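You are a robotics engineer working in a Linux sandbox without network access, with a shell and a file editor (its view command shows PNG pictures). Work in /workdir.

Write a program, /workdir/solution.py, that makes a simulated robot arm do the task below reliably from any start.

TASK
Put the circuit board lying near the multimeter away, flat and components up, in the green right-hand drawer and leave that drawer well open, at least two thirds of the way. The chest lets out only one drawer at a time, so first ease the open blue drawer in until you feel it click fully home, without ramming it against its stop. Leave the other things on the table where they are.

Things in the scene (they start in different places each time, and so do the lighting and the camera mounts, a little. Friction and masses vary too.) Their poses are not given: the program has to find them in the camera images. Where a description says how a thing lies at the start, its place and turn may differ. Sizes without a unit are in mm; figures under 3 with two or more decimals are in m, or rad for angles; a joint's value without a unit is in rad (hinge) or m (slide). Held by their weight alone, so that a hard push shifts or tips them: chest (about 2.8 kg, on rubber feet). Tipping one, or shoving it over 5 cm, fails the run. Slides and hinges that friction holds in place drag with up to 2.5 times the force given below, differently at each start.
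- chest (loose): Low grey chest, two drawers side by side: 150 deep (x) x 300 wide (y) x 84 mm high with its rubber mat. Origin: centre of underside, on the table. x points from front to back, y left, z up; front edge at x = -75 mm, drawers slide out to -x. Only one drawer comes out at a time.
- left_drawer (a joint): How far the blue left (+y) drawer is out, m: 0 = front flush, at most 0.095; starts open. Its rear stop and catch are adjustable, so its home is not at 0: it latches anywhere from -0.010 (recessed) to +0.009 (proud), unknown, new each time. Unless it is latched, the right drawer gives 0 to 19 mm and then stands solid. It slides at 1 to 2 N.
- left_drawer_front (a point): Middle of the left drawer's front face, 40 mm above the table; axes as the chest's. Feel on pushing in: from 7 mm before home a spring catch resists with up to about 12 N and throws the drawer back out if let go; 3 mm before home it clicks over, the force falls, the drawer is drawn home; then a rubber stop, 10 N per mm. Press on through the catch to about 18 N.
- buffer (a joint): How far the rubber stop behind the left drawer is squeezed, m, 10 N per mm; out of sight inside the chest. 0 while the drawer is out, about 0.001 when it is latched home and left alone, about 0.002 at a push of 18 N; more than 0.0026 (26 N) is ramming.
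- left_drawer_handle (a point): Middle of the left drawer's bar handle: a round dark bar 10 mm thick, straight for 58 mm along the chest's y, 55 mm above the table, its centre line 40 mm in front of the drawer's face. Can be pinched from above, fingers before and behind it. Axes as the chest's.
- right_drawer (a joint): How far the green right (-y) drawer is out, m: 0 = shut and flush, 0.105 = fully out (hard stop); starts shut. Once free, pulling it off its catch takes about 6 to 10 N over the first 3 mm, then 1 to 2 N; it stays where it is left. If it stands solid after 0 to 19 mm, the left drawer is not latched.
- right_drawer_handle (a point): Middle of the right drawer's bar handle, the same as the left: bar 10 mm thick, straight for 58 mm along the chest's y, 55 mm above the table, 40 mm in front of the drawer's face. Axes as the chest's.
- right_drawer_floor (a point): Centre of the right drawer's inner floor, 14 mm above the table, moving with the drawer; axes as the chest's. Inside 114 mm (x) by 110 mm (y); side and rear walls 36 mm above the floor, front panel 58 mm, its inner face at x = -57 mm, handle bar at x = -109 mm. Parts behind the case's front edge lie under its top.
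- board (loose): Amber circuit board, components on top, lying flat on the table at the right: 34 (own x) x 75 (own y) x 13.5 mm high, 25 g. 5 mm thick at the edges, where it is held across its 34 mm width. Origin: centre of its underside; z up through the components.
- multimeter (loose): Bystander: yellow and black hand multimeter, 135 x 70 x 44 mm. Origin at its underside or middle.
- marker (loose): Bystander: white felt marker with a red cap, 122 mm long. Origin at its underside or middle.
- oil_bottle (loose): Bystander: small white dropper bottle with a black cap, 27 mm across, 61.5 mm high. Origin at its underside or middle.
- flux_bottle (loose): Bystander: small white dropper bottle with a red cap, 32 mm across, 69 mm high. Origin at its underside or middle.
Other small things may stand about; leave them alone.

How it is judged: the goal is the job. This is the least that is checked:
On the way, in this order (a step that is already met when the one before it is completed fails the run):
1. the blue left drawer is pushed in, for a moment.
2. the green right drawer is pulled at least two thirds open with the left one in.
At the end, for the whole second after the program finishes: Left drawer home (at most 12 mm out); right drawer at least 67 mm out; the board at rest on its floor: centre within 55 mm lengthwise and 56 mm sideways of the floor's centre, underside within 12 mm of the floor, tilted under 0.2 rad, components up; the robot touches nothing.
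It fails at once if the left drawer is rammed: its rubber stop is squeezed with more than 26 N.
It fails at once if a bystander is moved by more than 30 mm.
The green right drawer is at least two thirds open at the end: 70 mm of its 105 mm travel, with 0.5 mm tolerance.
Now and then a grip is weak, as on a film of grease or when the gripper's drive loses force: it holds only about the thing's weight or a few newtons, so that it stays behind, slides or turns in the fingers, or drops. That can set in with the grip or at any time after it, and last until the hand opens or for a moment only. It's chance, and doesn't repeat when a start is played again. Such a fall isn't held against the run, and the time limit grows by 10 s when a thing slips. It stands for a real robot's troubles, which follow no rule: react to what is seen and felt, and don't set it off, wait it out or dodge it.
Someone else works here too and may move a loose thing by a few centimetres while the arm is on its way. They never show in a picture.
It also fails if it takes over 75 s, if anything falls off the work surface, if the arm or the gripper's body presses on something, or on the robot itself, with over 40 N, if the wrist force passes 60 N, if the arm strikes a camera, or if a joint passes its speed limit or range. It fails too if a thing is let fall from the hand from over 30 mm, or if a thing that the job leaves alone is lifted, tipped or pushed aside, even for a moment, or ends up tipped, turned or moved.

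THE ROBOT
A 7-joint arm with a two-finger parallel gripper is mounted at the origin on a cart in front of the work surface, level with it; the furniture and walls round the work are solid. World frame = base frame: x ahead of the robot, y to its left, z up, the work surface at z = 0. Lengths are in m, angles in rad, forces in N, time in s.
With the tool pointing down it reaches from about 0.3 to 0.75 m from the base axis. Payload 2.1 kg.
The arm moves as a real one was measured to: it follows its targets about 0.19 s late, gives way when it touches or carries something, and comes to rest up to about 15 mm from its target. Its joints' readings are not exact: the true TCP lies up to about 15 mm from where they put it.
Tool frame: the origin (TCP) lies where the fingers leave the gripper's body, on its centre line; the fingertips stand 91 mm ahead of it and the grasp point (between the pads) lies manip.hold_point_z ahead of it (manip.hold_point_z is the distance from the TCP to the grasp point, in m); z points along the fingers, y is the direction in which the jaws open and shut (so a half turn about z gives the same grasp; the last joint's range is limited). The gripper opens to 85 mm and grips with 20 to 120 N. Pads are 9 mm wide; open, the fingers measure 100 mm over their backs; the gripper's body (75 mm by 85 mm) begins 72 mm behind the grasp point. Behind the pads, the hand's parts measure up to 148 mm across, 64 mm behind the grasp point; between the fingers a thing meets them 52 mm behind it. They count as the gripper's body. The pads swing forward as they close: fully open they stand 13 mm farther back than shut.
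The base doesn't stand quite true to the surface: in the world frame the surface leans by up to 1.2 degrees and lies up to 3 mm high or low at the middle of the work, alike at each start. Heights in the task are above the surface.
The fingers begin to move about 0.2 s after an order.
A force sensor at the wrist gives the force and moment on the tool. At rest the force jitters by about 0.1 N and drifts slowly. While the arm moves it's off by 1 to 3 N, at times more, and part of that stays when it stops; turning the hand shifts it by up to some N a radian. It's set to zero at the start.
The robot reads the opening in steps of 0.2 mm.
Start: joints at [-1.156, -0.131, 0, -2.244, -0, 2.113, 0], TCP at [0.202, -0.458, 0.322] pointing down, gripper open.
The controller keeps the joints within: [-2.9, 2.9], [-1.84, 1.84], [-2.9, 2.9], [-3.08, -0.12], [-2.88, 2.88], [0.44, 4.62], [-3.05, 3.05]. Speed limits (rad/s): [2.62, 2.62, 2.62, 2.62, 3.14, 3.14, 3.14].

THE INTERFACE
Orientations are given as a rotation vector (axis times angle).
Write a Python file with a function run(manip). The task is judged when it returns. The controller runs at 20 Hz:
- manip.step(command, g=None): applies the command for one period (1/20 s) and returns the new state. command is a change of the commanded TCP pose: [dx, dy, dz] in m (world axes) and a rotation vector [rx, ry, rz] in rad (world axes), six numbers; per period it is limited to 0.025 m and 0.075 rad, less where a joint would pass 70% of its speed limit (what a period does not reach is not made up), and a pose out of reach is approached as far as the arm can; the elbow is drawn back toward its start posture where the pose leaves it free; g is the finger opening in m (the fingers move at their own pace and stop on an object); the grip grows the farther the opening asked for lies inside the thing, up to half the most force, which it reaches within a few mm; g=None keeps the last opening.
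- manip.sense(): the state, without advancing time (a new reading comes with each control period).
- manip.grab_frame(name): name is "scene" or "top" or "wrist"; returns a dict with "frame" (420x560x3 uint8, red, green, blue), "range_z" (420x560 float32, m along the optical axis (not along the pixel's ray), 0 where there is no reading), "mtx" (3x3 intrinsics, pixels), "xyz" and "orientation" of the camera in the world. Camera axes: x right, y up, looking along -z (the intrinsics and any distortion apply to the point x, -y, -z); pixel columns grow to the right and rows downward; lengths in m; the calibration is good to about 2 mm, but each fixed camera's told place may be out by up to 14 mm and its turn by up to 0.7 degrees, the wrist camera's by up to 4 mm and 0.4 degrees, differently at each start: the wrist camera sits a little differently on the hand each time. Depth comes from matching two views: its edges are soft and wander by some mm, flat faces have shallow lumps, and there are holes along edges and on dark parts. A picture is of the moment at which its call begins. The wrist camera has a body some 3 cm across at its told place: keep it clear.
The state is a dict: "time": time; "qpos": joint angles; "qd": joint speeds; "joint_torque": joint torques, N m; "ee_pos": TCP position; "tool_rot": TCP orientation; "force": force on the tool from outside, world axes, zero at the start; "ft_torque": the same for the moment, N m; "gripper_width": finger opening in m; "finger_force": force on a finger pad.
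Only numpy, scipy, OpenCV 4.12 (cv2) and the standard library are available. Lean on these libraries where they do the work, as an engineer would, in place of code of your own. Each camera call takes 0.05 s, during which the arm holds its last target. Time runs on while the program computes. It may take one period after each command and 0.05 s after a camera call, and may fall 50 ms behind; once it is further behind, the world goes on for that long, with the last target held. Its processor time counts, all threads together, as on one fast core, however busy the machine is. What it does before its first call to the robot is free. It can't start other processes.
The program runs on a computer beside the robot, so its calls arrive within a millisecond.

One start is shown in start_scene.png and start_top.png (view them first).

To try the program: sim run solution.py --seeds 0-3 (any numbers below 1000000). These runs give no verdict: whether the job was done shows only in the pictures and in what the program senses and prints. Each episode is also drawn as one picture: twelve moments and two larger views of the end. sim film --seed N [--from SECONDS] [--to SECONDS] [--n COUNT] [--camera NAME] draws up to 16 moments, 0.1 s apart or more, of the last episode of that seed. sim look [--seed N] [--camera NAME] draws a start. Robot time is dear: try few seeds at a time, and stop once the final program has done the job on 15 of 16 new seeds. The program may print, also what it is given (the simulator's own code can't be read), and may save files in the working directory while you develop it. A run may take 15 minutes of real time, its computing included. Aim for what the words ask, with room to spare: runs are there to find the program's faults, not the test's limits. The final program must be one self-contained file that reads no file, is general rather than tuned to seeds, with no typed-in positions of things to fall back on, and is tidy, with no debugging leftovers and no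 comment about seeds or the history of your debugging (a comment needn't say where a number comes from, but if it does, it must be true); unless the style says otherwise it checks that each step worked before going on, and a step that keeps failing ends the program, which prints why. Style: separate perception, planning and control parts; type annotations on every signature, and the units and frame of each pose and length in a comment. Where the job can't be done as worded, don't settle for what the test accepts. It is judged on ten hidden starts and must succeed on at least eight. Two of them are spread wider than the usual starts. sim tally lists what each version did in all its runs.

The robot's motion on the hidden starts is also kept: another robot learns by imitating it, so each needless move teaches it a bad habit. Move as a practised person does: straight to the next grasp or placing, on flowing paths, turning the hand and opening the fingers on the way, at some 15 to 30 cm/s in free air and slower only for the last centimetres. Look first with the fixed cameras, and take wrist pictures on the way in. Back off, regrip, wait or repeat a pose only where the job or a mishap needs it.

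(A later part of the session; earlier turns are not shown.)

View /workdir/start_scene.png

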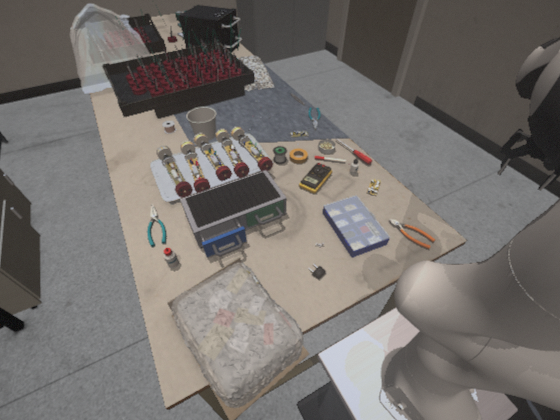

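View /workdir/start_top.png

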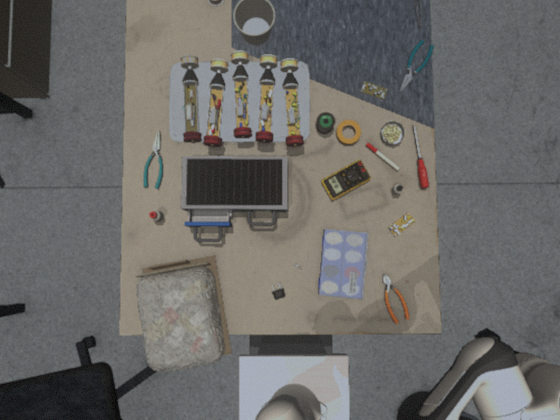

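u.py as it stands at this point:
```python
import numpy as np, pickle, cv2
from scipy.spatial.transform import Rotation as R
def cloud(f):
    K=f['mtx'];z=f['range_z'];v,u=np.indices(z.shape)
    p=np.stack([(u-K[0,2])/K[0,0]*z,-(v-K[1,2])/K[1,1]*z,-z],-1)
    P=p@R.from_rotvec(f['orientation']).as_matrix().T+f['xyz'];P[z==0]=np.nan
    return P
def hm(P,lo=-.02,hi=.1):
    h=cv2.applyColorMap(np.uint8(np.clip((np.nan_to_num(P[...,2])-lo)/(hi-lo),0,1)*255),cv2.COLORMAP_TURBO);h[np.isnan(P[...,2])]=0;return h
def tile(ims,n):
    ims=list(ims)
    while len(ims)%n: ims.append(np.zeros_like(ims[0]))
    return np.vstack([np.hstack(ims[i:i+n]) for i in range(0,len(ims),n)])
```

```bash
cd /workdir; cat > solution.py <<'E'
"""Latch the blue drawer, open the green one and lay the circuit board in it.

Units are m, rad, N and s throughout. Frames:
  world  the robot's base frame: x ahead, y left, z up. Used unless another frame is named.
  chest  origin under the chest's centre, x from front to back, y left, z up from the table.
  board  origin at the centre of the underside, x across, y along, z up.
  tool   origin at the TCP, z along the fingers, y along the travel of the jaws.
A "height" is measured from the table. The "tip" is the point between the shut fingertips.
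A "yaw" is the heading of an x axis about the world's z.
"""
from dataclasses import dataclass, replace
from typing import Any, Callable, Optional

import cv2
import numpy as np
from scipy.interpolate import BSpline
from scipy.optimize import least_squares
from scipy.spatial.transform import Rotation

cv2.setNumThreads(1)
Array = np.ndarray
UP = np.array([0.0, 0.0, 1.0])

# Chest, m, chest frame.
CHEST_HEIGHT = 0.084
CHEST_FRONT = -0.075
MAT_SIZE = (0.126, 0.274)
LEFT, RIGHT = 0, 1
DRAWER_Y = (0.076, -0.076)  # centre lines of the left and right drawers
PANEL_THICKNESS = 0.012
FLOOR_HEIGHT = 0.014
FLOOR_SIZE = (0.114, 0.110)
BAR_STANDOFF = 0.040  # from a drawer's face to its bar's centre line
BAR_HEIGHT = 0.055
BAR_RADIUS = 0.005
POST_Y = 0.036  # from the middle of a bar to the posts that carry it
LATCHED_OUT = 0.012  # most that the latched left drawer stands out
PULL_TO = 0.100  # travel aimed for with the right drawer
WELL_OPEN = 0.085  # least travel that leaves room for the hand

# Board and multimeter, m, own frames.
BOARD_SIZE = (0.034, 0.075)
BOARD_EDGE = 0.005
METER_SIZE = (0.070, 0.135)

# Robot.
PERIOD = 0.05  # s
LAG = 0.19  # s by which the arm trails its target
TIP_Z = 0.091  # m from the TCP to the tip, tool frame
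FINGER_THICKNESS = 0.006  # m, near the tip
REACH = 0.80  # m from the base axis
HAND_YAW_MIDDLE = -1.35  # rad; the hand turns within a quarter turn of this yaw

ATTEMPTS = 3


class StepFailed(Exception):
    """A step of the job could not be done; the message says why."""


def upright(normal: Array, yaw: float) -> Rotation:
    """Axes with z along the unit vector `normal` (world) and x heading along `yaw` (rad)."""
    return Rotation.from_rotvec([-normal[1], normal[0], 0.0]) * Rotation.from_rotvec(UP * yaw)


def nearest_half_turn(angle: float, to: float) -> float:
    """`angle` plus the number of half turns that brings it closest to `to` (rad)."""
    return to + (angle - to + np.pi / 2) % np.pi - np.pi / 2


def pad_setback(opening: float) -> float:
    """How far the fingertips stand behind the tip at a finger opening (m, along tool z)."""
    return 0.013 * (opening / 0.085) ** 3


@dataclass(frozen=True)
class Pose:
    """An upright frame. As a pose of the hand: the tip, with the fingers along -normal."""
    origin: Array  # m, world
    yaw: float  # rad
    normal: Array  # unit z axis, world

    @property
    def axes(self) -> Array:
        """The frame's axes in the world, as columns."""
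        return upright(self.normal, self.yaw).as_matrix()

    def to_world(self, local: Any) -> Array:
        """Points (m) from this frame to the world."""
        return np.asarray(local) @ self.axes.T + self.origin

    def to_local(self, points: Array) -> Array:
        """Points (m) from the world to this frame."""
        return (points - self.origin) @ self.axes


@dataclass(frozen=True)
class Chest(Pose):
    """The chest frame and the state of the drawers."""
    out: tuple[float, float]  # m that the left and right drawers are out

    def with_out(self, side: int, out: float) -> "Chest":
        """The same chest with one drawer `out` m out."""
        return replace(self, out=(out, self.out[RIGHT]) if side == LEFT else (self.out[LEFT], out))

    def bar(self, side: int) -> Array:
        """Middle of a drawer's bar (m, chest frame)."""
        return np.array([CHEST_FRONT - self.out[side] - BAR_STANDOFF, DRAWER_Y[side], BAR_HEIGHT])


@dataclass(frozen=True)
class Board(Pose):
    """The board frame, levelled to the table, and how the board really lies."""
    tilt: float  # rad from level
    components_up: bool


# --------------------------------------------------------------------------------------------
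# Perception
# --------------------------------------------------------------------------------------------

@dataclass(frozen=True)
class View:
    """One picture as coloured points, without the robot's hand."""
    points: Array  # N x 3, m, world
    colours: Array  # N x 3, red, green and blue as multiples of the table's
    heights: Array  # N, m
    normal: Array  # the table's unit normal, world
    level: float  # m; the table is the plane normal . point = level

    def on_table(self, point: Array) -> Array:
        """The point of the table under `point` (m, world)."""
        return point - (point @ self.normal - self.level) * self.normal

    def around(self, centre: Array, half_side: float) -> "View":
        """The part of the view within a square about `centre` (m, world)."""
        keep = np.flatnonzero((np.abs(self.points[:, 0] - centre[0]) < half_side)
                              & (np.abs(self.points[:, 1] - centre[1]) < half_side))
        return replace(self, points=self.points.take(keep, 0), colours=self.colours.take(keep, 0),
                       heights=self.heights[keep])


class Grid:
    """A plan-view raster that covers points `xy` with a margin (m, in the points' frame)."""

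    def __init__(self, xy: Array, cell: float, margin: float) -> None:
        self.cell = cell
        self.corner = xy.min(axis=0) - margin
        self.shape = tuple(np.ceil((xy.max(axis=0) + margin - self.corner) / cell).astype(int) + 1)

    def index(self, xy: Array) -> tuple[Array, Array]:
        """Rows and columns of points (m); those outside fall on the border."""
        cells = np.clip(np.rint((xy - self.corner) / self.cell), 0, np.subtract(self.shape, 1))
        return cells[:, 0].astype(int), cells[:, 1].astype(int)

    def draw(self, xy: Array) -> Array:
        """An image that is 1 in the cells that hold one of the points (m)."""
        image = np.zeros(self.shape, np.uint8)
        image[self.index(xy)] = 1
        return image

    def peak(self, image: Array) -> Array:
        """Place (m) of an image's greatest value."""
        return self.corner + self.cell * np.array(np.unravel_index(image.argmax(), self.shape))

    def kernel_points(self, radius: float) -> Array:
        """Offsets (m) of the cells of a square filter kernel from its middle."""
        count = int(radius / self.cell)
        return self.cell * np.moveaxis(np.mgrid[-count:count + 1, -count:count + 1], 0, -1)


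def disc(size: int) -> Array:
    """A round structuring element, `size` pixels across."""
    return cv2.getStructuringElement(cv2.MORPH_ELLIPSE, (size, size))


def robust_fit(inputs: Array, values: Array, tolerance: float) -> tuple[Array, Array]:
    """RANSAC fit of values = inputs . slopes + offset (m): (slopes, offset) and the inliers."""
    design = np.column_stack([inputs, np.ones(len(values))])
    picks = np.random.default_rng(0).integers(len(values), size=(80, design.shape[1]))
    guesses = np.einsum("nij,nj->in", np.linalg.pinv(design[picks]), values[picks])
    misfit = np.minimum(np.abs(design @ guesses - values[:, None]), tolerance).sum(axis=0)
    model = guesses[:, misfit.argmin()]
    for _ in range(2):
        inliers = np.abs(design @ model - values) < tolerance
        model = np.linalg.lstsq(design[inliers], values[inliers], rcond=None)[0]
    return model, inliers


def bounding_box(xy: Array) -> tuple[Array, Array, float]:
    """Tightest rectangle round points: centre (m), short and long side (m), short side's yaw."""
    centre, sides, degrees = cv2.minAreaRect((xy * 1000).astype(np.float32))
    yaw = np.radians(degrees) + (np.pi / 2 if sides[0] > sides[1] else 0.0)
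    return np.array(centre) / 1000, np.sort(sides) / 1000, yaw


def find_rectangle(xy: Array, size: tuple[float, float], solid: bool
                   ) -> Optional[tuple[Array, float]]:
    """Centre (m) and yaw of the cluster of points whose outline best matches `size` (m)."""
    if len(xy) < 30:
        return None
    grid = Grid(xy, 0.004, 0.03)
    image = cv2.morphologyEx(grid.draw(xy), cv2.MORPH_CLOSE, disc(3))
    if solid:
        image = cv2.dilate(cv2.erode(image, disc(5)), disc(7))
    labels = cv2.connectedComponents(image)[1][grid.index(xy)]
    best, least = None, 0.025
    for label in 1 + np.flatnonzero(np.bincount(labels)[1:] >= 30):
        centre, sides, yaw = bounding_box(xy[labels == label])
        misfit = np.abs(sides - size).max()
        if misfit < least:
            best, least = (centre, yaw), misfit
    return best


def camera_axes(frame: dict) -> Array:
    """A camera's right, down and forward directions in the world, as columns."""
    return Rotation.from_rotvec(frame["orientation"]).as_matrix() * [1, -1, -1]


def hand_mask(frame: dict, points: Array, state: dict) -> Array:
    """The pixels of a wrist picture that show the hand; `points` are the pixels' (m, world)."""
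    tool = Rotation.from_rotvec(state["tool_rot"]).as_matrix()
    ahead = points.reshape(-1, 3) @ tool[:, 2].astype(np.float32) - state["ee_pos"] @ tool[:, 2]
    mask = (ahead.reshape(points.shape[:2]) < 0.05) & (frame["range_z"] > 0)
    mask = cv2.dilate(mask.astype(np.uint8), np.ones((9, 9), np.uint8))
    half = state["gripper_width"] / 2
    end = TIP_Z - pad_setback(2 * half)
    for sign in (-1, 1):
        finger = np.array([(x, sign * (half + y), z) for x in (-0.011, 0.011)  # m, tool frame
                           for y in (-0.002, 0.013) for z in (0.0, end)])
        seen = (finger @ tool.T + state["ee_pos"] - frame["xyz"]) @ camera_axes(frame)
        pixels = (seen / seen[:, 2:]) @ frame["mtx"][:2].T
        cv2.fillConvexPoly(mask, cv2.convexHull(pixels.astype(np.int32)), 1)
    return mask > 0


def make_view(frame: dict, hand_state: Optional[dict] = None) -> Optional[View]:
    """Turn a picture into a View; None if it shows no table. Wrist pictures need the state."""
    depth, mtx = frame["range_z"], frame["mtx"]
    if hand_state is None:  # fill the holes on dark parts from their nearest readings
        nearest = cv2.distanceTransformWithLabels((depth == 0).astype(np.uint8), cv2.DIST_L2, 3,
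                                                  labelType=cv2.DIST_LABEL_PIXEL)[1]
        depth = depth[depth > 0][nearest - 1]
    right = ((np.arange(depth.shape[1]) - mtx[0, 2]) / mtx[0, 0]).astype(np.float32)
    down = ((np.arange(depth.shape[0]) - mtx[1, 2]) / mtx[1, 1]).astype(np.float32)
    points = cv2.transform(cv2.merge([depth * right, depth * down[:, None], depth]),
                           np.column_stack([camera_axes(frame), frame["xyz"]]))
    valid = (depth > 0) & (points[..., 2] > -0.04) & (points[..., 2] < 0.20)
    if hand_state is not None:
        valid &= ~hand_mask(frame, points, hand_state)
    keep = np.flatnonzero(valid)
    points = points.reshape(-1, 3).take(keep, 0)
    colours = frame["frame"].reshape(-1, 3).take(keep, 0).astype(np.float32)
    low = np.flatnonzero(points[:, 2] < 0.035)
    if len(low) < 3000:
        return None
    low = low[::len(low) // 1000]
    plane, inliers = robust_fit(points[low, :2], points[low, 2], 0.003)
    normal = np.array([-plane[0], -plane[1], 1.0])
    normal /= np.linalg.norm(normal)
    level = float(plane[2] * normal[2])
    colours /= np.median(colours[low[inliers]], axis=0)
    return View(points, colours, points @ normal.astype(np.float32) - level, normal, level)


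def is_yellow(view: View) -> Array:
    """Which points are amber or yellow, but not orange."""
    red, green, blue = view.colours.T
    strength = (np.minimum(red, green) - blue) / (np.maximum(red, green) + 0.15)
    return (strength > 0.22) & (green > 0.75 * red)


def find_chest(view: View) -> Optional[Chest]:
    """The chest in an overhead view, from its black mat and the blue drawer's panel."""
    mat = (np.abs(view.heights - CHEST_HEIGHT) < 0.015) & (view.colours.max(axis=1) < 0.6)
    found = find_rectangle(view.points[mat, :2], MAT_SIZE, solid=True)
    if found is None:
        return None
    centre, yaw = found
    chest = Chest(view.on_table(np.append(centre, CHEST_HEIGHT)),
                  nearest_half_turn(yaw, np.arctan2(centre[1], centre[0])), view.normal, (0.0, 0.0))
    blue = (view.colours[:, 2] > 2 * view.colours[:, 0] + 0.1) & (view.heights > 0.035)
    x, y, _ = chest.to_local(view.points[blue]).T
    panel = (np.abs(y - DRAWER_Y[LEFT]) < 0.06) & (x < CHEST_FRONT + 0.02) & (x > CHEST_FRONT - 0.11)
    if panel.sum() < 15:
        return None
    return chest.with_out(LEFT, CHEST_FRONT + PANEL_THICKNESS / 2 - float(np.median(x[panel])))


def align_to_front_edge(view: View, chest: Chest) -> Optional[Chest]:
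    """The chest turned and slid so that its front lies on the edge seen in a wrist view."""
    x, y, _ = chest.to_local(view.points[np.abs(view.heights - CHEST_HEIGHT) < 0.007]).T
    near = (np.abs(x - CHEST_FRONT) < 0.08) & (np.abs(y) < 0.2)
    strips = np.arange(-0.2, 0.2, 0.005)  # m, chest y
    edge = np.full(len(strips), np.inf)  # m, chest x of the foremost point of each strip
    np.minimum.at(edge, np.digitize(y[near], strips) - 1, x[near])
    seen = np.isfinite(edge)
    if seen.sum() < 16:
        return None
    (slope, offset), inliers = robust_fit(strips[seen] + 0.0025, edge[seen], 0.002)
    if inliers.sum() < 16 or abs(slope) > 0.35:
        return None
    turned = replace(chest, origin=chest.to_world([offset, 0, 0]), yaw=chest.yaw - np.arctan(slope))
    return replace(turned, origin=turned.to_world([-CHEST_FRONT, 0, 0]))


def handle_distance(xy: Array) -> Array:
    """Signed distance (m) from a handle's centre line; `xy` from the bar's middle, chest axes."""
    x, y = xy[..., 0], np.abs(xy[..., 1]) - POST_Y
    return np.maximum(np.maximum(-x, y), (y - x + 0.007) / np.sqrt(2))


def find_handle(view: View, chest: Chest, side: int) -> Optional[Array]:
    """Middle of a drawer's bar in a wrist view (x and y, m, chest frame)."""
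    points = chest.to_local(view.points[np.abs(view.heights - BAR_HEIGHT - 0.012) < 0.016])
    points = points[(np.abs(points[:, 1] - DRAWER_Y[side]) < 0.1)
                    & (np.abs(points[:, 0] - CHEST_FRONT + 0.1) < 0.1)]
    level = points[points[:, 2] < BAR_HEIGHT + 0.008, :2]
    if len(level) < 100:
        return None
    grid = Grid(level, 0.002, 0.03)
    walls = cv2.dilate(grid.draw(points[points[:, 2] > BAR_HEIGHT + 0.012, :2]), disc(11))
    level = level[walls[grid.index(level)] == 0]
    cells = grid.kernel_points(0.06)
    gap = np.abs(handle_distance(cells))
    kernel = np.where(gap < BAR_RADIUS, 1.0, -0.4 * (gap < 0.02)) * (cells[..., 0] < 0.028)
    score = cv2.filter2D(grid.draw(level).astype(np.float32), -1, kernel / (kernel > 0).sum(),
                         borderType=cv2.BORDER_CONSTANT)
    if score.max() < 0.35:
        return None
    guess = grid.peak(score)
    own = level[(np.abs(handle_distance(level - guess)) < 0.008) & (level[:, 0] < guess[0] + 0.028)]

    def misfit(middle: Array) -> Array:
        return handle_distance(own - middle)

    return least_squares(misfit, guess, max_nfev=6).x


def refine_chest(view: View, chest: Chest, side: int) -> Optional[Chest]:
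    """The chest and one drawer's travel from a wrist view; None if its handle is not seen."""
    view = view.around(chest.to_world([CHEST_FRONT, 0, 0]), 0.24)
    chest = replace(chest, origin=view.on_table(chest.origin), normal=view.normal)
    aligned = align_to_front_edge(view, chest)
    chest = aligned or chest
    bar = find_handle(view, chest, side)
    if bar is None:
        return None
    dx, dy = bar - chest.bar(side)[:2]
    if aligned is None:
        return replace(chest, origin=chest.to_world([dx, dy, 0]))
    return replace(chest, origin=chest.to_world([0, dy, 0])).with_out(side, chest.out[side] - dx)


def measure_board(view: View, guess: Pose) -> Optional[Board]:
    """The board that lies about at `guess`; None if what lies there has another size."""
    view = view.around(guess.origin, 0.06)
    local = guess.to_local(view.points)
    inside = (np.abs(local[:, :2]) < np.add(BOARD_SIZE, 0.016) / 2).all(axis=1)
    amber = inside & is_yellow(view)
    if amber.sum() < 40:
        return None
    plane, _ = robust_fit(local[amber, :2][::2], local[amber, 2][::2], 0.0015)
    relief = local[:, 2] - local[:, :2] @ plane[:2] - plane[2]  # m above the amber face
    centre, sides, yaw = bounding_box(local[amber & (np.abs(relief) < 0.009), :2])
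    if abs(sides[0] - BOARD_SIZE[0]) > 0.009 or abs(sides[1] - BOARD_SIZE[1]) > 0.016:
        return None
    return Board(guess.to_world([*centre, plane[2] - BOARD_EDGE]), guess.yaw + yaw, view.normal,
                 tilt=float(np.arctan(np.hypot(*plane[:2]))),
                 components_up=bool((inside & (relief > 0.003)).sum() > 0.1 * amber.sum()))


def find_boards(view: View, heights: tuple[float, float], most: int) -> list[Board]:
    """Up to `most` boards between two heights (m), the best match first."""
    amber = view.points[is_yellow(view) & (view.heights > heights[0]) & (view.heights < heights[1])]
    if len(amber) < 40:
        return []
    grid = Grid(amber[:, :2], 0.0035, 0.01)
    image = grid.draw(amber[:, :2]).astype(np.float32)
    cells = grid.kernel_points(0.056)
    yaws = np.linspace(0, np.pi, 18, endpoint=False)
    scores = []
    for yaw in yaws:
        outside = (np.abs(cells @ upright(UP, yaw).as_matrix()[:2, :2])
                   - np.divide(BOARD_SIZE, 2)).max(axis=-1)
        body, rim = outside < 0, (outside > 0.004) & (outside < 0.012)
        scores.append(cv2.filter2D(image, -1, body / body.sum() - rim / rim.sum(),
                                   borderType=cv2.BORDER_CONSTANT))
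    score, best_yaw = np.max(scores, axis=0), yaws[np.argmax(scores, axis=0)]
    boards = []
    while score.max() > 0.3 and len(boards) < most:
        row, column = np.unravel_index(score.argmax(), score.shape)
        centre = grid.peak(score)
        z = np.median(amber[np.linalg.norm(amber[:, :2] - centre, axis=1) < 0.045, 2])
        board = measure_board(view, Pose(np.append(centre, z), best_yaw[row, column], view.normal))
        if board is not None:
            boards.append(board)
        cv2.circle(score, (int(column), int(row)), int(0.04 / grid.cell), 0, -1)
    return boards


def find_target_board(view: View) -> Optional[Board]:
    """Of the boards on the table within reach, the one nearest the multimeter (overhead view)."""
    view = view.around(np.zeros(2), REACH + BOARD_SIZE[1])
    boards = [board for board in find_boards(view, (-0.01, 0.02), most=4)
              if np.hypot(*board.origin[:2]) < REACH]
    if not boards:
        return None
    casing = is_yellow(view) & (view.heights > 0.008) & (view.heights < 0.05)
    meter = find_rectangle(view.points[casing, :2], METER_SIZE, solid=False)
    if meter is None:
        return boards[0]
    return boards[np.argmin([np.linalg.norm(board.origin[:2] - meter[0]) for board in boards])]


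def obstacles_near(view: View, board: Board) -> Array:
    """Points (m, world) of the things that stand up round the board."""
    points = view.around(board.origin, 0.075).points[::3]
    local = board.to_local(points)
    outside = (np.abs(local[:, :2]) > np.add(BOARD_SIZE, 0.010) / 2).any(axis=1)
    return points[outside & (local[:, 2] > 0.005)]


def lies_in_drawer(board: Board, chest: Chest) -> bool:
    """Whether the board lies flat on the right drawer's floor."""
    floor_x = CHEST_FRONT - chest.out[RIGHT] + PANEL_THICKNESS + FLOOR_SIZE[0] / 2
    offset = chest.to_local(board.origin) - [floor_x, DRAWER_Y[RIGHT], FLOOR_HEIGHT]
    return bool((np.abs(offset) < [*np.divide(FLOOR_SIZE, 2), 0.008]).all() and board.tilt < 0.17)


# --------------------------------------------------------------------------------------------
# Planning
# --------------------------------------------------------------------------------------------

CRUISE_SPEED = 0.27  # m/s
CREEP_SPEED = 0.025  # m/s, into a contact
TURN_SPEED = 1.1  # rad/s
ACCELERATION = 0.7  # m/s^2
BAR_OPENING = 0.034  # m between the fingers on the way over a bar
BOARD_OPENINGS = (0.056, 0.050, 0.045)  # m on the way over the board, the roomiest first
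RELEASE_OPENING = 0.045  # m, inside the drawer
TIP_UNDER_BAR = 0.013  # m that the tip reaches below a bar's centre line
TOUCH_MARGIN = 0.005  # m above a surface from where the hand feels its way down


@dataclass(frozen=True)
class Route:
    """A timed path of the tip."""
    times: Array  # N, s
    points: Array  # N x 3, m, world
    turned: Array  # N, share of the turn from start to goal that is made
    start: Pose
    goal: Pose

    def at(self, time: float) -> Pose:
        """The hand's pose `time` s along the route."""
        share = np.interp(time, self.times, self.turned)
        return Pose(np.array([np.interp(time, self.times, axis) for axis in self.points.T]),
                    self.start.yaw + share * (self.goal.yaw - self.start.yaw),
                    self.start.normal + share * (self.goal.normal - self.start.normal))


def plan_route(start: Pose, corners: list[Array], goal: Pose, end_speed: float = 0.0) -> Route:
    """A smooth route that rounds the `corners` (m, world) and ends at `end_speed` (m/s)."""
    polygon = np.array([start.origin, *corners, goal.origin])
    degree = min(2, len(polygon) - 1)
    knots = np.pad(np.linspace(0, 1, len(polygon) - degree + 1), degree, mode="edge")
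    points = BSpline(knots, polygon, degree)(np.linspace(0, 1, 200))
    legs = np.diff(points, axis=0)
    lengths = np.linalg.norm(legs, axis=1) + 1e-9
    along = np.append(0, np.cumsum(lengths))
    across = np.append(0, np.cumsum(np.linalg.norm(legs[:, :2], axis=1) + 1e-5))
    turned = 0.5 - 0.5 * np.cos(np.pi * across / across[-1])
    bend = np.linalg.norm(np.gradient(np.gradient(points, along, axis=0), along, axis=0), axis=1)
    turn_rate = np.abs(np.gradient(turned * (goal.yaw - start.yaw), along))  # rad/m
    limit = np.minimum.reduce([np.sqrt(ACCELERATION / (bend + 1e-6)), TURN_SPEED / (turn_rate + 1e-6),
                               np.minimum(CRUISE_SPEED, 0.035 + 3.0 * (along[-1] - along))])
    limit[0], limit[-1] = 0.0, end_speed
    gain = 2 * ACCELERATION * along  # squared speed gained by accelerating from the start
    squared = np.minimum(gain + np.minimum.accumulate(limit ** 2 - gain),
                         np.minimum.accumulate((limit ** 2 + gain)[::-1])[::-1] - gain)
    speed = np.sqrt(np.maximum(squared, 1e-10))
    times = np.append(0, np.cumsum(2 * lengths / (speed[1:] + speed[:-1])))
    return Route(times, points, turned, start, goal)


def arch(start: Array, goal: Array, top: float) -> list[Array]:
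    """Corners (m, world) of a path up from `start`, across at z = `top` and down on `goal`."""
    first, last = np.append(start[:2], max(top, start[2])), np.append(goal[:2], top)
    inset = (last - first) * min(0.33, 0.12 / (np.linalg.norm(last - first) + 1e-6))
    rise = [start + 0.1 * (first - start), first] if top > start[2] + 0.01 else []
    return [*rise, first + inset, last - inset, last, goal + 0.1 * (last - goal)]


def swoop(start: Array, goal: Pose) -> list[Array]:
    """Corners (m, world) of a path that comes in along the chest's front, camera first."""
    side = np.sign(goal.to_local(start)[0])
    return [goal.to_world([0.16 * side, 0.0, 0.12]), goal.to_world([0.0, 0.0, 0.085]),
            goal.to_world([0.0, 0.0, 0.01])]


def travel_level(survey: View, start: Array, goal: Array) -> float:
    """World z (m) at which the tip, board and all, clears what stands between two points."""
    offsets, line = survey.points[::3, :2] - start[:2], (goal - start)[:2]
    share = np.clip(offsets @ line / (line @ line + 1e-9), 0, 1)
    corridor = np.linalg.norm(offsets - share[:, None] * line, axis=1) < 0.045
    tallest = survey.heights[::3][corridor].max(initial=BAR_HEIGHT + BAR_RADIUS)
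    return float(survey.on_table(goal)[2] + tallest + 0.035)


def hand_at_chest(chest: Chest, tip: Array) -> Pose:
    """The hand with its tip at `tip` (m, chest frame) and its jaws along the drawers' travel."""
    return Pose(chest.to_world(tip), chest.yaw - np.pi / 2, chest.normal)


def push_pose(chest: Chest) -> Pose:
    """The shut fingers a little in front of the left bar."""
    standoff = BAR_RADIUS + FINGER_THICKNESS + 0.012
    return hand_at_chest(chest, chest.bar(LEFT) - [standoff, 0, TIP_UNDER_BAR])


def pinch_pose(chest: Chest) -> Pose:
    """The fingers before and behind the right bar."""
    return hand_at_chest(chest, chest.bar(RIGHT) - [0, 0, TIP_UNDER_BAR])


def place_pose(chest: Chest, overhang: float) -> Pose:
    """The hand just above the uncovered floor, the board's centre `overhang` m along tool x."""
    x = CHEST_FRONT - (chest.out[RIGHT] - PANEL_THICKNESS) / 2 - 0.003
    return hand_at_chest(chest, np.array([x, DRAWER_Y[RIGHT] + overhang, FLOOR_HEIGHT + TOUCH_MARGIN]))


def plan_grasp(board: Board, obstacles: Array, near_yaw: float) -> tuple[Pose, float]:
    """The most central grasp that keeps clear of `obstacles` (m, world): hand pose, opening (m)."""
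    x, y, z = np.abs(board.to_local(obstacles)[:, 0]), *board.to_local(obstacles).T[1:]
    taper = 0.15 * z  # m by which a finger is stouter at each point's height
    options = []
    for opening in BOARD_OPENINGS:
        for shift in np.linspace(-0.02, 0.02, 11):  # m, board y
            gaps = np.maximum(x - opening / 2 - FINGER_THICKNESS, np.abs(y - shift) - 0.005) - taper
            cost = abs(shift) - 1.5 * opening - 6 * gaps.min(initial=0.007)
            options.append((cost, shift, opening))
    _, shift, opening = min(options)
    tip = board.to_world([0, shift, TOUCH_MARGIN - pad_setback(opening)])
    return Pose(tip, nearest_half_turn(board.yaw + np.pi / 2, near_yaw), board.normal), opening


# --------------------------------------------------------------------------------------------
# Control
# --------------------------------------------------------------------------------------------

class Arm:
    """Steers the tip, trimming out the arm's sag and friction while it moves in free air."""

    POINT_DOWN = Rotation.from_rotvec([np.pi, 0.0, 0.0])

    def __init__(self, manip: Any) -> None:
        self.manip = manip
        self.state = manip.sense()
        self.sent_position = np.array(self.state["ee_pos"])  # m, world: the commanded TCP
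        self.sent_rotation = self.rotation
        heading = self.rotation.apply([1.0, 0.0, 0.0])
        self.target = Pose(self.tip, float(np.arctan2(heading[1], heading[0])), UP)
        self.trim = np.zeros(3)  # m, world, added to the target
        self.trim_turn = np.zeros(3)  # rad, world, likewise
        self.trail = [np.array([self.time, *self.target.origin, self.target.yaw])]
        self.forces = [self.force]

    @property
    def time(self) -> float:
        """Time of the last reading (s)."""
        return self.state["time"]

    @property
    def rotation(self) -> Rotation:
        """Measured tool axes in the world."""
        return Rotation.from_rotvec(self.state["tool_rot"])

    @property
    def tip(self) -> Array:
        """Measured tip (m, world)."""
        return self.state["ee_pos"] + self.rotation.apply(UP * TIP_Z)

    @property
    def force(self) -> Array:
        """Wrist force with its bias (N, world)."""
        return np.array(self.state["force"])

    @property
    def opening(self) -> float:
        """Measured finger opening (m)."""
        return self.state["gripper_width"]

    def tare(self) -> Array:
        """The bias of the wrist force (N, world), provided the hand has just been in free air."""
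        return np.median(self.forces, axis=0)

    def look(self, camera: str) -> Optional[View]:
        """Take a picture."""
        state = self.manip.sense() if camera == "wrist" else None
        return make_view(self.manip.grab_frame(camera), state)

    def step(self, target: Pose, opening: Optional[float] = None) -> None:
        """Command a hand pose, and a finger opening (m), for one period."""
        self.target = target
        sample = np.array([self.manip.sense()["time"] + PERIOD, *target.origin, target.yaw])
        self.trail = [*self.trail[-10:], sample]
        rotation = (Rotation.from_rotvec(self.trim_turn) * upright(target.normal, target.yaw)
                    * self.POINT_DOWN)
        move = shorten(target.origin + self.trim - rotation.apply(UP * TIP_Z) - self.sent_position, 0.024)
        turn = shorten((rotation * self.sent_rotation.inv()).as_rotvec(), 0.072)
        self.sent_position = self.sent_position + move
        self.sent_rotation = Rotation.from_rotvec(turn) * self.sent_rotation
        self.state = self.manip.step(np.concatenate([move, turn]), opening)
        self.forces = [*self.forces[-5:], self.force]

    def slide(self, velocity: Array, opening: Optional[float] = None) -> None:
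        """Move the target at `velocity` (m/s, world) for one period."""
        self.step(replace(self.target, origin=self.target.origin + velocity * PERIOD), opening)

    def update_trim(self) -> Array:
        """Integrate the error against the target of LAG ago; returns that error (m, world)."""
        trail = np.array(self.trail)
        due = np.array([np.interp(self.time - LAG, trail[:, 0], column) for column in trail.T[1:]])
        pace = (trail[-1, 1:] - due) / LAG  # m/s and rad/s
        calm = 1 / (1 + (np.linalg.norm(pace[:3]) / 0.15) ** 2 + (pace[3] / 0.4) ** 2)
        error = due[:3] - self.tip
        twist = upright(self.target.normal, due[3]) * self.POINT_DOWN * self.rotation.inv()
        self.trim = shorten(self.trim + 3.0 * calm * PERIOD * error, 0.025)
        self.trim_turn = shorten(self.trim_turn + 1.5 * calm * PERIOD * twist.as_rotvec(), 0.04)
        return error

    def follow(self, route: Route, guide: Optional["Guide"] = None) -> bool:
        """Run along a route, bending it to the guide's latest goal. False if the guide stops it."""
        guide = guide or Guide(route.goal)
        shift, drift = np.zeros(4), np.zeros(4)  # bend so far (m, world, and rad) and its rate
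        clock, pace, elapsed, error = 0.0, 1.0, PERIOD, np.zeros(3)
        deadline = self.time + route.times[-1] + 2.5
        while clock < route.times[-1]:
            before = self.time
            if not guide.watch(self, route.times[-1] - clock):
                return False
            elapsed = min(self.manip.sense()["time"] - before + PERIOD, 2 * PERIOD)
            owed = np.append(guide.goal.origin - route.goal.origin, guide.goal.yaw - route.goal.yaw) - shift
            wanted = np.append(shorten(5 * owed[:3], 0.15), shorten(5 * owed[3:], TURN_SPEED))
            drift += 0.6 * (wanted - drift)
            shift += drift * PERIOD
            # The hand enters the last centimetres only through a funnel about the goal.
            astray = np.linalg.norm(owed[:2] + error[:2]) + 0.04 * abs(owed[3])
            distance = np.linalg.norm(route.at(clock).origin - route.goal.origin)
            held_back = (guide.precise and self.time < deadline and 0.012 < distance
                         and clock > route.times[-1] - 1.2
                         and astray > 0.006 + 0.8 * max(distance - 0.04, 0.0))
            pace = float(np.clip(pace + (-0.35 if held_back else 0.25), 0.0, 1.0))
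            clock += pace * elapsed
            pose = route.at(clock)
            normal = self.target.normal + 0.2 * (guide.goal.normal - self.target.normal)
            self.step(Pose(pose.origin + shift[:3], pose.yaw + shift[3], normal), guide.opening)
            error = self.update_trim()
        return True

    def touch_down(self, bias: Array, depth: float) -> bool:
        """Creep down until the hand feels a surface, at most `depth` m; `bias` is the tare (N)."""
        lowest = self.target.origin[2] - depth
        expected = self.target.origin[2] + 0.003
        while self.force[2] - bias[2] < (2.0 if self.tip[2] < expected else 8.0):
            if self.target.origin[2] < lowest:
                return False
            self.slide(-CREEP_SPEED * self.target.normal)
        self.step(replace(self.target, origin=np.append(self.target.origin[:2], self.tip[2])))
        return True

    def move_fingers(self, opening: float, rise: float = 0.0) -> None:
        """Order an opening (m) and wait until the fingers stop, raising the hand by `rise` m."""
        for count in range(30):
            before = self.opening
            self.slide(UP * (rise / (5 * PERIOD) if count < 5 else 0.0), opening)
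            if abs(self.opening - opening) < 0.003 or (count > 5 and abs(self.opening - before) < 0.0003):
                return


def shorten(vector: Array, most: float) -> Array:
    """`vector`, cut down to the length `most` if it is longer."""
    return vector * min(1.0, most / (np.linalg.norm(vector) + 1e-12))


class Guide:
    """Watches over a route: keeps its goal and finger opening, and stops it at a bump."""

    precise = False
    BUMP = 18.0  # N

    def __init__(self, goal: Pose) -> None:
        self.goal = goal
        self.opening: Optional[float] = None  # m

    def watch(self, arm: Arm, time_left: float) -> bool:
        """Called before each step with the route's remaining time (s); False stops the route."""
        return True


class CameraGuide(Guide):
    """A guide that takes wrist pictures on the way in."""

    precise = True
    window = (1.5, 0.35)  # s before the end of the route between which pictures are taken
    INTERVAL = 0.3  # s between pictures

    def __init__(self, goal: Pose) -> None:
        super().__init__(goal)
        self.next_picture = 0.0  # s
        self.sightings = 0
        self.misses = 0

    def watch(self, arm: Arm, time_left: float) -> bool:
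        if self.window[1] < time_left < self.window[0] and arm.time >= self.next_picture:
            self.next_picture = arm.time + self.INTERVAL - PERIOD / 2
            view = arm.look("wrist")
            if view is not None and self.see(arm, view):
                self.sightings += 1
        if time_left < self.window[1] and not self.sightings:
            return False
        return time_left > 0.8 or np.linalg.norm(arm.force - arm.forces[0]) < self.BUMP

    def see(self, arm: Arm, view: View) -> bool:
        """Update the goal from a picture; False if it does not show what is sought."""
        raise NotImplementedError


class HandleGuide(CameraGuide):
    """Leads the hand to a drawer's handle."""

    def __init__(self, chest: Chest, side: int, pose_for: Callable[[Chest], Pose], opening: float) -> None:
        super().__init__(pose_for(chest))
        self.chest, self.side, self.pose_for, self.final_opening = chest, side, pose_for, opening

    def watch(self, arm: Arm, time_left: float) -> bool:
        if self.chest.to_local(arm.target.origin)[2] > BAR_HEIGHT + 2 * BAR_RADIUS:
            self.opening = self.final_opening
        return super().watch(arm, time_left)

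    def see(self, arm: Arm, view: View) -> bool:
        chest = refine_chest(view, self.chest, self.side)
        if chest is not None:
            self.chest, self.goal = chest, self.pose_for(chest)
        return chest is not None


class PickGuide(CameraGuide):
    """Leads the open fingers down on either side of the board."""

    window = (1.3, 0.3)

    def __init__(self, board: Board) -> None:
        self.board = board
        self.obstacles = np.empty((0, 3))  # m, world
        goal, self.final_opening = plan_grasp(board, self.obstacles, HAND_YAW_MIDDLE)
        super().__init__(goal)

    def watch(self, arm: Arm, time_left: float) -> bool:
        if np.linalg.norm(arm.tip[:2] - self.goal.origin[:2]) < 0.2:
            self.opening = self.final_opening
        return super().watch(arm, time_left)

    def see(self, arm: Arm, view: View) -> bool:
        height = self.board.origin @ view.normal - view.level
        view = view.around(self.board.origin, 0.14)
        boards = find_boards(view, (height - 0.025, height + 0.035), most=1)
        if boards:
            self.board = boards[0]
            self.obstacles = np.vstack([self.obstacles, obstacles_near(view, self.board)])
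            self.goal, self.final_opening = plan_grasp(self.board, self.obstacles, self.goal.yaw)
        return bool(boards)


class PlaceGuide(CameraGuide):
    """Leads the board into the right drawer, and stops if it is lost."""

    window = (1.1, 0.6)

    def __init__(self, chest: Chest, overhang: float) -> None:
        super().__init__(place_pose(chest, overhang))
        self.chest, self.overhang = chest, overhang  # m along tool x to the board's centre
        self.sightings = 1

    def watch(self, arm: Arm, time_left: float) -> bool:
        return holds_board(arm) and super().watch(arm, time_left)

    def see(self, arm: Arm, view: View) -> bool:
        self.chest = refine_chest(view, self.chest, RIGHT) or self.chest
        self.goal = place_pose(self.chest, self.overhang)
        return True


def holds_board(arm: Arm) -> bool:
    """Whether the closed fingers stand about a board's width apart."""
    return abs(arm.opening - BOARD_SIZE[0]) < 0.007


def holds_bar(arm: Arm) -> bool:
    """Whether the closed fingers stand about a bar's thickness apart."""
    return BAR_RADIUS < arm.opening < 4 * BAR_RADIUS


def ease_home(arm: Arm, chest: Chest, most_force: float) -> bool:
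    """Push the left drawer through its catch with up to `most_force` N; True if it feels home."""
    inward, bias = chest.axes[:, 0], arm.tare()
    flush = CHEST_FRONT - BAR_STANDOFF - BAR_RADIUS - FINGER_THICKNESS  # m, chest x of the tip
    speed, peak, clicked_at = 0.0, 0.0, None
    deadline = arm.time + 8.0
    while arm.time < deadline:
        load = (bias - arm.force) @ inward
        out = flush - chest.to_local(arm.tip)[0]
        if out < 0.02 and clicked_at is None:
            peak = max(peak, load)
            if peak > 7.0 and load < peak - 2.5:
                clicked_at = out
        if clicked_at is not None and (load > most_force - 4.0 or out < clicked_at - 0.009):
            return True
        if load > most_force or out < -0.022:
            return out < LATCHED_OUT + 0.004 and load > 8.0
        if load > 7.0:
            wanted = 0.018
        else:
            wanted = np.clip(3.0 * (out - speed * LAG - 0.012), 0.03, 0.10)
        speed = min(wanted, speed + 0.4 * PERIOD)
        arm.slide(inward * speed)
    return False


def pull_open(arm: Arm, chest: Chest, bias: Array) -> tuple[float, bool]:
    """Draw the pinched right drawer out: how far out it is (m) and whether it stood solid."""
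    outward, start, first_target = -chest.axes[:, 0], arm.tip, arm.target.origin
    speed, out = 0.0, chest.out[RIGHT]
    deadline = arm.time + 6.0
    while arm.time < deadline and holds_bar(arm):
        load = (bias - arm.force) @ outward
        out = chest.out[RIGHT] + (arm.tip - start) @ outward
        if load > 19.0 or (load > 11.0 and out > 0.026):
            return out, out < 0.04
        to_go = PULL_TO - out - speed * LAG
        if to_go < 0.001:
            break
        wanted = 0.045 if out < 0.01 or load > 8.0 else 0.13
        speed = min(wanted, 0.02 + 4.0 * to_go, speed + 0.5 * PERIOD)
        arm.slide(outward * speed)
    return out + speed * LAG, False


# --------------------------------------------------------------------------------------------
# The job
# --------------------------------------------------------------------------------------------

class Job:
    """The steps of the task, each checked and, if need be, tried again."""

    def __init__(self, manip: Any) -> None:
        self.arm = Arm(manip)
        self.exit: list[Array] = []  # m, world: corners by which the hand leaves a contact
        for _ in range(ATTEMPTS):
            self.survey = self.arm.look("top")
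            self.chest = self.survey and find_chest(self.survey)
            self.board = self.survey and find_target_board(self.survey)
            if self.chest and self.board:
                return
        raise StepFailed(f"the top camera does not show the {'board' if self.chest else 'chest'}")

    def go_over(self, guide: Guide, top: float, end_speed: float = 0.0) -> bool:
        """Leave the last contact and arch over to the guide's goal at z = `top` (m, world)."""
        corners, self.exit = self.exit, []
        start = corners[-1] if corners else self.arm.target.origin
        corners += arch(start, guide.goal.origin, top)
        return self.arm.follow(plan_route(self.arm.target, corners, guide.goal, end_speed), guide)

    def rise(self, height: float) -> None:
        """Leave the last contact and lift the tip to `height` (m)."""
        corners, self.exit = self.exit, []
        start = corners[-1] if corners else self.arm.target.origin
        goal = replace(self.arm.target, origin=np.append(start[:2], self.chest.origin[2] + height))
        self.arm.follow(plan_route(self.arm.target, corners, goal))

    def latch_left(self, most_force: float) -> None:
        """Push the blue drawer home with the shut fingers, with up to `most_force` N."""
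        arm = self.arm
        for _ in range(ATTEMPTS):
            guide = HandleGuide(self.chest, LEFT, push_pose, 0.0)
            if np.linalg.norm(arm.tip - guide.goal.origin) > 0.3:
                corners = swoop(arm.tip, guide.goal)
                arrived = arm.follow(plan_route(arm.target, corners, guide.goal, CREEP_SPEED), guide)
            else:
                arrived = self.go_over(guide, self.chest.origin[2] + 0.1, CREEP_SPEED)
            self.chest = guide.chest
            if not arrived:
                continue
            home = ease_home(arm, self.chest, most_force)
            clear = arm.tip - 0.012 * self.chest.axes[:, 0]
            self.exit = [clear + 0.004 * self.chest.axes[:, 0], clear]
            if home:
                self.chest = self.chest.with_out(LEFT, 0.0)
                return
        raise StepFailed("the blue drawer does not go home")

    def open_right(self) -> None:
        """Pinch the green drawer's bar, pull the drawer out and let go."""
        arm = self.arm
        for _ in range(ATTEMPTS):
            guide = HandleGuide(self.chest, RIGHT, pinch_pose, BAR_OPENING)
            arrived = self.go_over(guide, self.chest.origin[2] + 0.095)
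            self.chest = guide.chest
            if not arrived:
                continue
            bias = arm.tare()
            arm.move_fingers(0.0)
            out, solid = pull_open(arm, self.chest, bias)
            self.chest = self.chest.with_out(RIGHT, out)
            arm.move_fingers(BAR_OPENING)
            if out > WELL_OPEN:
                return
        raise StepFailed("the green drawer does not open")

    def stow_board(self) -> None:
        arm = self.arm
        guide = PickGuide(self.board)
        self.go_over(guide, max(0.11, travel_level(self.survey, arm.tip, guide.goal.origin)), CREEP_SPEED)
        self.board = guide.board
        arm.touch_down(arm.tare(), 0.025)
        arm.move_fingers(0.0, rise=pad_setback(arm.opening))
        overhang = arm.target.to_local(self.board.origin)[0]
        guide = PlaceGuide(self.chest, overhang)
        self.go_over(guide, travel_level(self.survey, arm.tip, guide.goal.origin), CREEP_SPEED)
        self.chest = guide.chest
        arm.touch_down(arm.tare(), 0.025)
        arm.move_fingers(RELEASE_OPENING)
        self.rise(0.11)
        view = arm.look("wrist")
        self.chest = refine_chest(view, self.chest, RIGHT) or self.chest
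        boards = find_boards(view.around(arm.tip, 0.14), (-0.01, 0.1), 1)
        print([lies_in_drawer(b, self.chest) for b in boards])


def run(manip: Any) -> None:
    """Do the task; print the reason if a step keeps failing."""
    try:
        job = Job(manip)
        job.latch_left(18.0)
        job.open_right()
        job.stow_board()
    except StepFailed as failure:
        print(f"Stopped: {failure}.")
E
cat > t1.py <<'E'
from u import *
import solution as S,time,glob
np.set_printoptions(precision=3,suppress=True,linewidth=200)
for s in range(len(glob.glob('d/s*.pkl'))):
    d=pickle.load(open(f'd/s{s}.pkl','rb'));t=time.process_time()
    v=S.make_view(d['top']);t1=time.process_time();c=S.find_chest(v);b=S.find_target_board(v);t2=time.process_time()
    if not(c and b): print(s,c,b);continue
    n=len(S.find_boards(v.around(np.zeros(2),.875),(-.01,.02),6))
    m=S.find_rectangle(v.points[S.is_yellow(v)&(v.heights>.008)&(v.heights<.05),:2],S.METER_SIZE,False)
    q=S.push_pose(c).to_local(v.points[(v.heights>.095)&(v.points[:,0]<.5)])
    hw=np.interp(q[:,2],[0,.06,.07,.105,.12],[.006,.018,.03,.052,.064]);hx=np.interp(q[:,2],[0,.07,.09,.091],[.006,.018,.02,.0375])
    cl=np.maximum(np.abs(q[:,1])-hw,np.abs(q[:,0])-hx).min()
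    print(s,c.origin,'%.2f out %.3f'%(c.yaw,c.out[0]),b.origin,'%.2f'%b.yaw,n,m is not None,'bag %.3f'%cl,'%.3f %.3f'%(t1-t,t2-t1))
log,pics=pickle.load(open('d/ex1.pkl','rb'));c=S.find_chest(S.make_view(pickle.load(open('d/s0.pkl','rb'))['top']))
s,f=pics['y90'];t=time.process_time();v=S.make_view(f,s);t1=time.process_time();print(S.refine_chest(v,c,0),t1-t,time.process_time()-t1);print(S.refine_chest(v,c,1))
E
OPENBLAS_NUM_THREADS=1 python3 t1.py
```

```text
0 [0.691 0.085 0.001] -0.00 out 0.065 [ 0.512 -0.318  0.005] 5.64 3 True bag 0.055 0.023 0.045
1 [ 0.609  0.111 -0.002] 0.11 out 0.069 [ 0.779 -0.152  0.001] 3.14 3 True bag 0.063 0.013 0.047
2 Chest(origin=array([0.643, 0.136, 0.011]), yaw=np.float64(-0.1042236082085779), normal=array([ 0.005, -0.006,  1.   ]), out=(0.05783926521395523, 0.0)) None
3 [0.643 0.139 0.001] 0.03 out 0.077 [ 0.52  -0.364  0.005] 0.23 3 True bag 0.002 0.011 0.044
4 [ 0.652  0.182 -0.01 ] -0.01 out 0.051 [ 0.539 -0.342 -0.006] 4.64 1 True bag 0.038 0.013 0.041
5 [ 0.688  0.155 -0.007] -0.07 out 0.056 [ 0.39  -0.364 -0.004] 4.50 2 True bag 0.062 0.013 0.048
6 [0.636 0.175 0.006] -0.03 out 0.074 [ 0.654 -0.158  0.009] 5.46 2 False bag -0.007 0.013 0.040
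7 [0.646 0.191 0.003] -0.07 out 0.080 [ 0.427 -0.381 -0.001] 0.88 2 True bag -0.005 0.013 0.047
8 [0.645 0.069 0.01 ] 0.06 out 0.052 [ 0.587 -0.349  0.008] 6.04 3 True bag 0.072 0.014 0.040
9 [0.661 0.153 0.005] -0.04 out 0.055 [ 0.605 -0.234  0.011] 4.18 3 True bag 0.017 0.013 0.039
10 [ 0.636  0.117 -0.   ] 0.02 out 0.073 [ 0.557 -0.296 -0.003] 5.55 3 True bag 0.028 0.013 0.040
11 [0.635 0.165 0.001] -0.11 out 0.085 [ 0.455 -0.331  0.005] 0.14 3 True bag 0.002 0.012 0.045
12 [ 0.642  0.214 -0.004] -0.08 out 0.084 [ 0.554 -0.279 -0.006] 5.87 3 True bag -0.006 0.013 0.045
13 [0.697 0.171 0.005] -0.06 out 0.084 [ 0.512 -0.275  0.001] 1.05 2 True bag 0.031 0.013 0.042
14 [0.644 0.141 0.009] -0.11 out 0.077 [ 0.525 -0.265  0.011] 2.32 2 True bag 0.008 0.012 0.041
15 [0.683 0.163 0.012] -0.11 out 0.072 [ 0.514 -0.318  0.011] 3.40 2 True bag 0.048 0.012 0.047
16 [0.646 0.144 0.004] -0.04 out 0.050 [ 0.465 -0.34   0.01 ] 6.02 2 True bag 0.031 0.008 0.032
17 [0.651 0.103 0.003] 0.04 out 0.068 [ 0.774 -0.161  0.01 ] 0.00 3 True bag 0.044 0.010 0.035
18 [ 0.65   0.206 -0.014] -0.10 out 0.067 [ 0.474 -0.335 -0.014] 3.44 2 True bag 0.014 0.009 0.032
19 [ 0.645  0.14  -0.002] -0.10 out 0.059 [ 0.587 -0.187 -0.005] 0.97 2 True bag 0.018 0.009 0.029
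20 Chest(origin=array([0.627, 0.069, 0.014]), yaw=np.float64(0.009836045308990293), normal=array([0.007, 0.008, 1.   ]), out=(0.07467036167038794, 0.0)) None
21 [0.638 0.103 0.012] -0.07 out 0.080 [ 0.552 -0.291  0.013] 1.60 3 True bag 0.029 0.008 0.029
22 [0.664 0.165 0.005] 0.02 out 0.050 [ 0.473 -0.37   0.005] 0.63 3 True bag 0.038 0.013 0.048
23 Chest(origin=array([0.681, 0.127, 0.001]), yaw=np.float64(-0.10653949309251143), normal=array([ 0.005, -0.001,  1.   ]), out=(0.07641373389928903, 0.0)) None
Chest(origin=array([0.682, 0.071, 0.008]), yaw=np.float64(-0.00900383487834974), normal=array([0.005, 0.016, 1.   ]), out=(np.float64(0.06147850780714435), 0.0)) 0.012100920000000404 0.014322965999999937
Chest(origin=array([0.682, 0.072, 0.008]), yaw=np.float64(-0.00900383487834974), normal=array([0.005, 0.016, 1.   ]), out=(0.06479472107977212, np.float64(0.0016139671928551425)))
```

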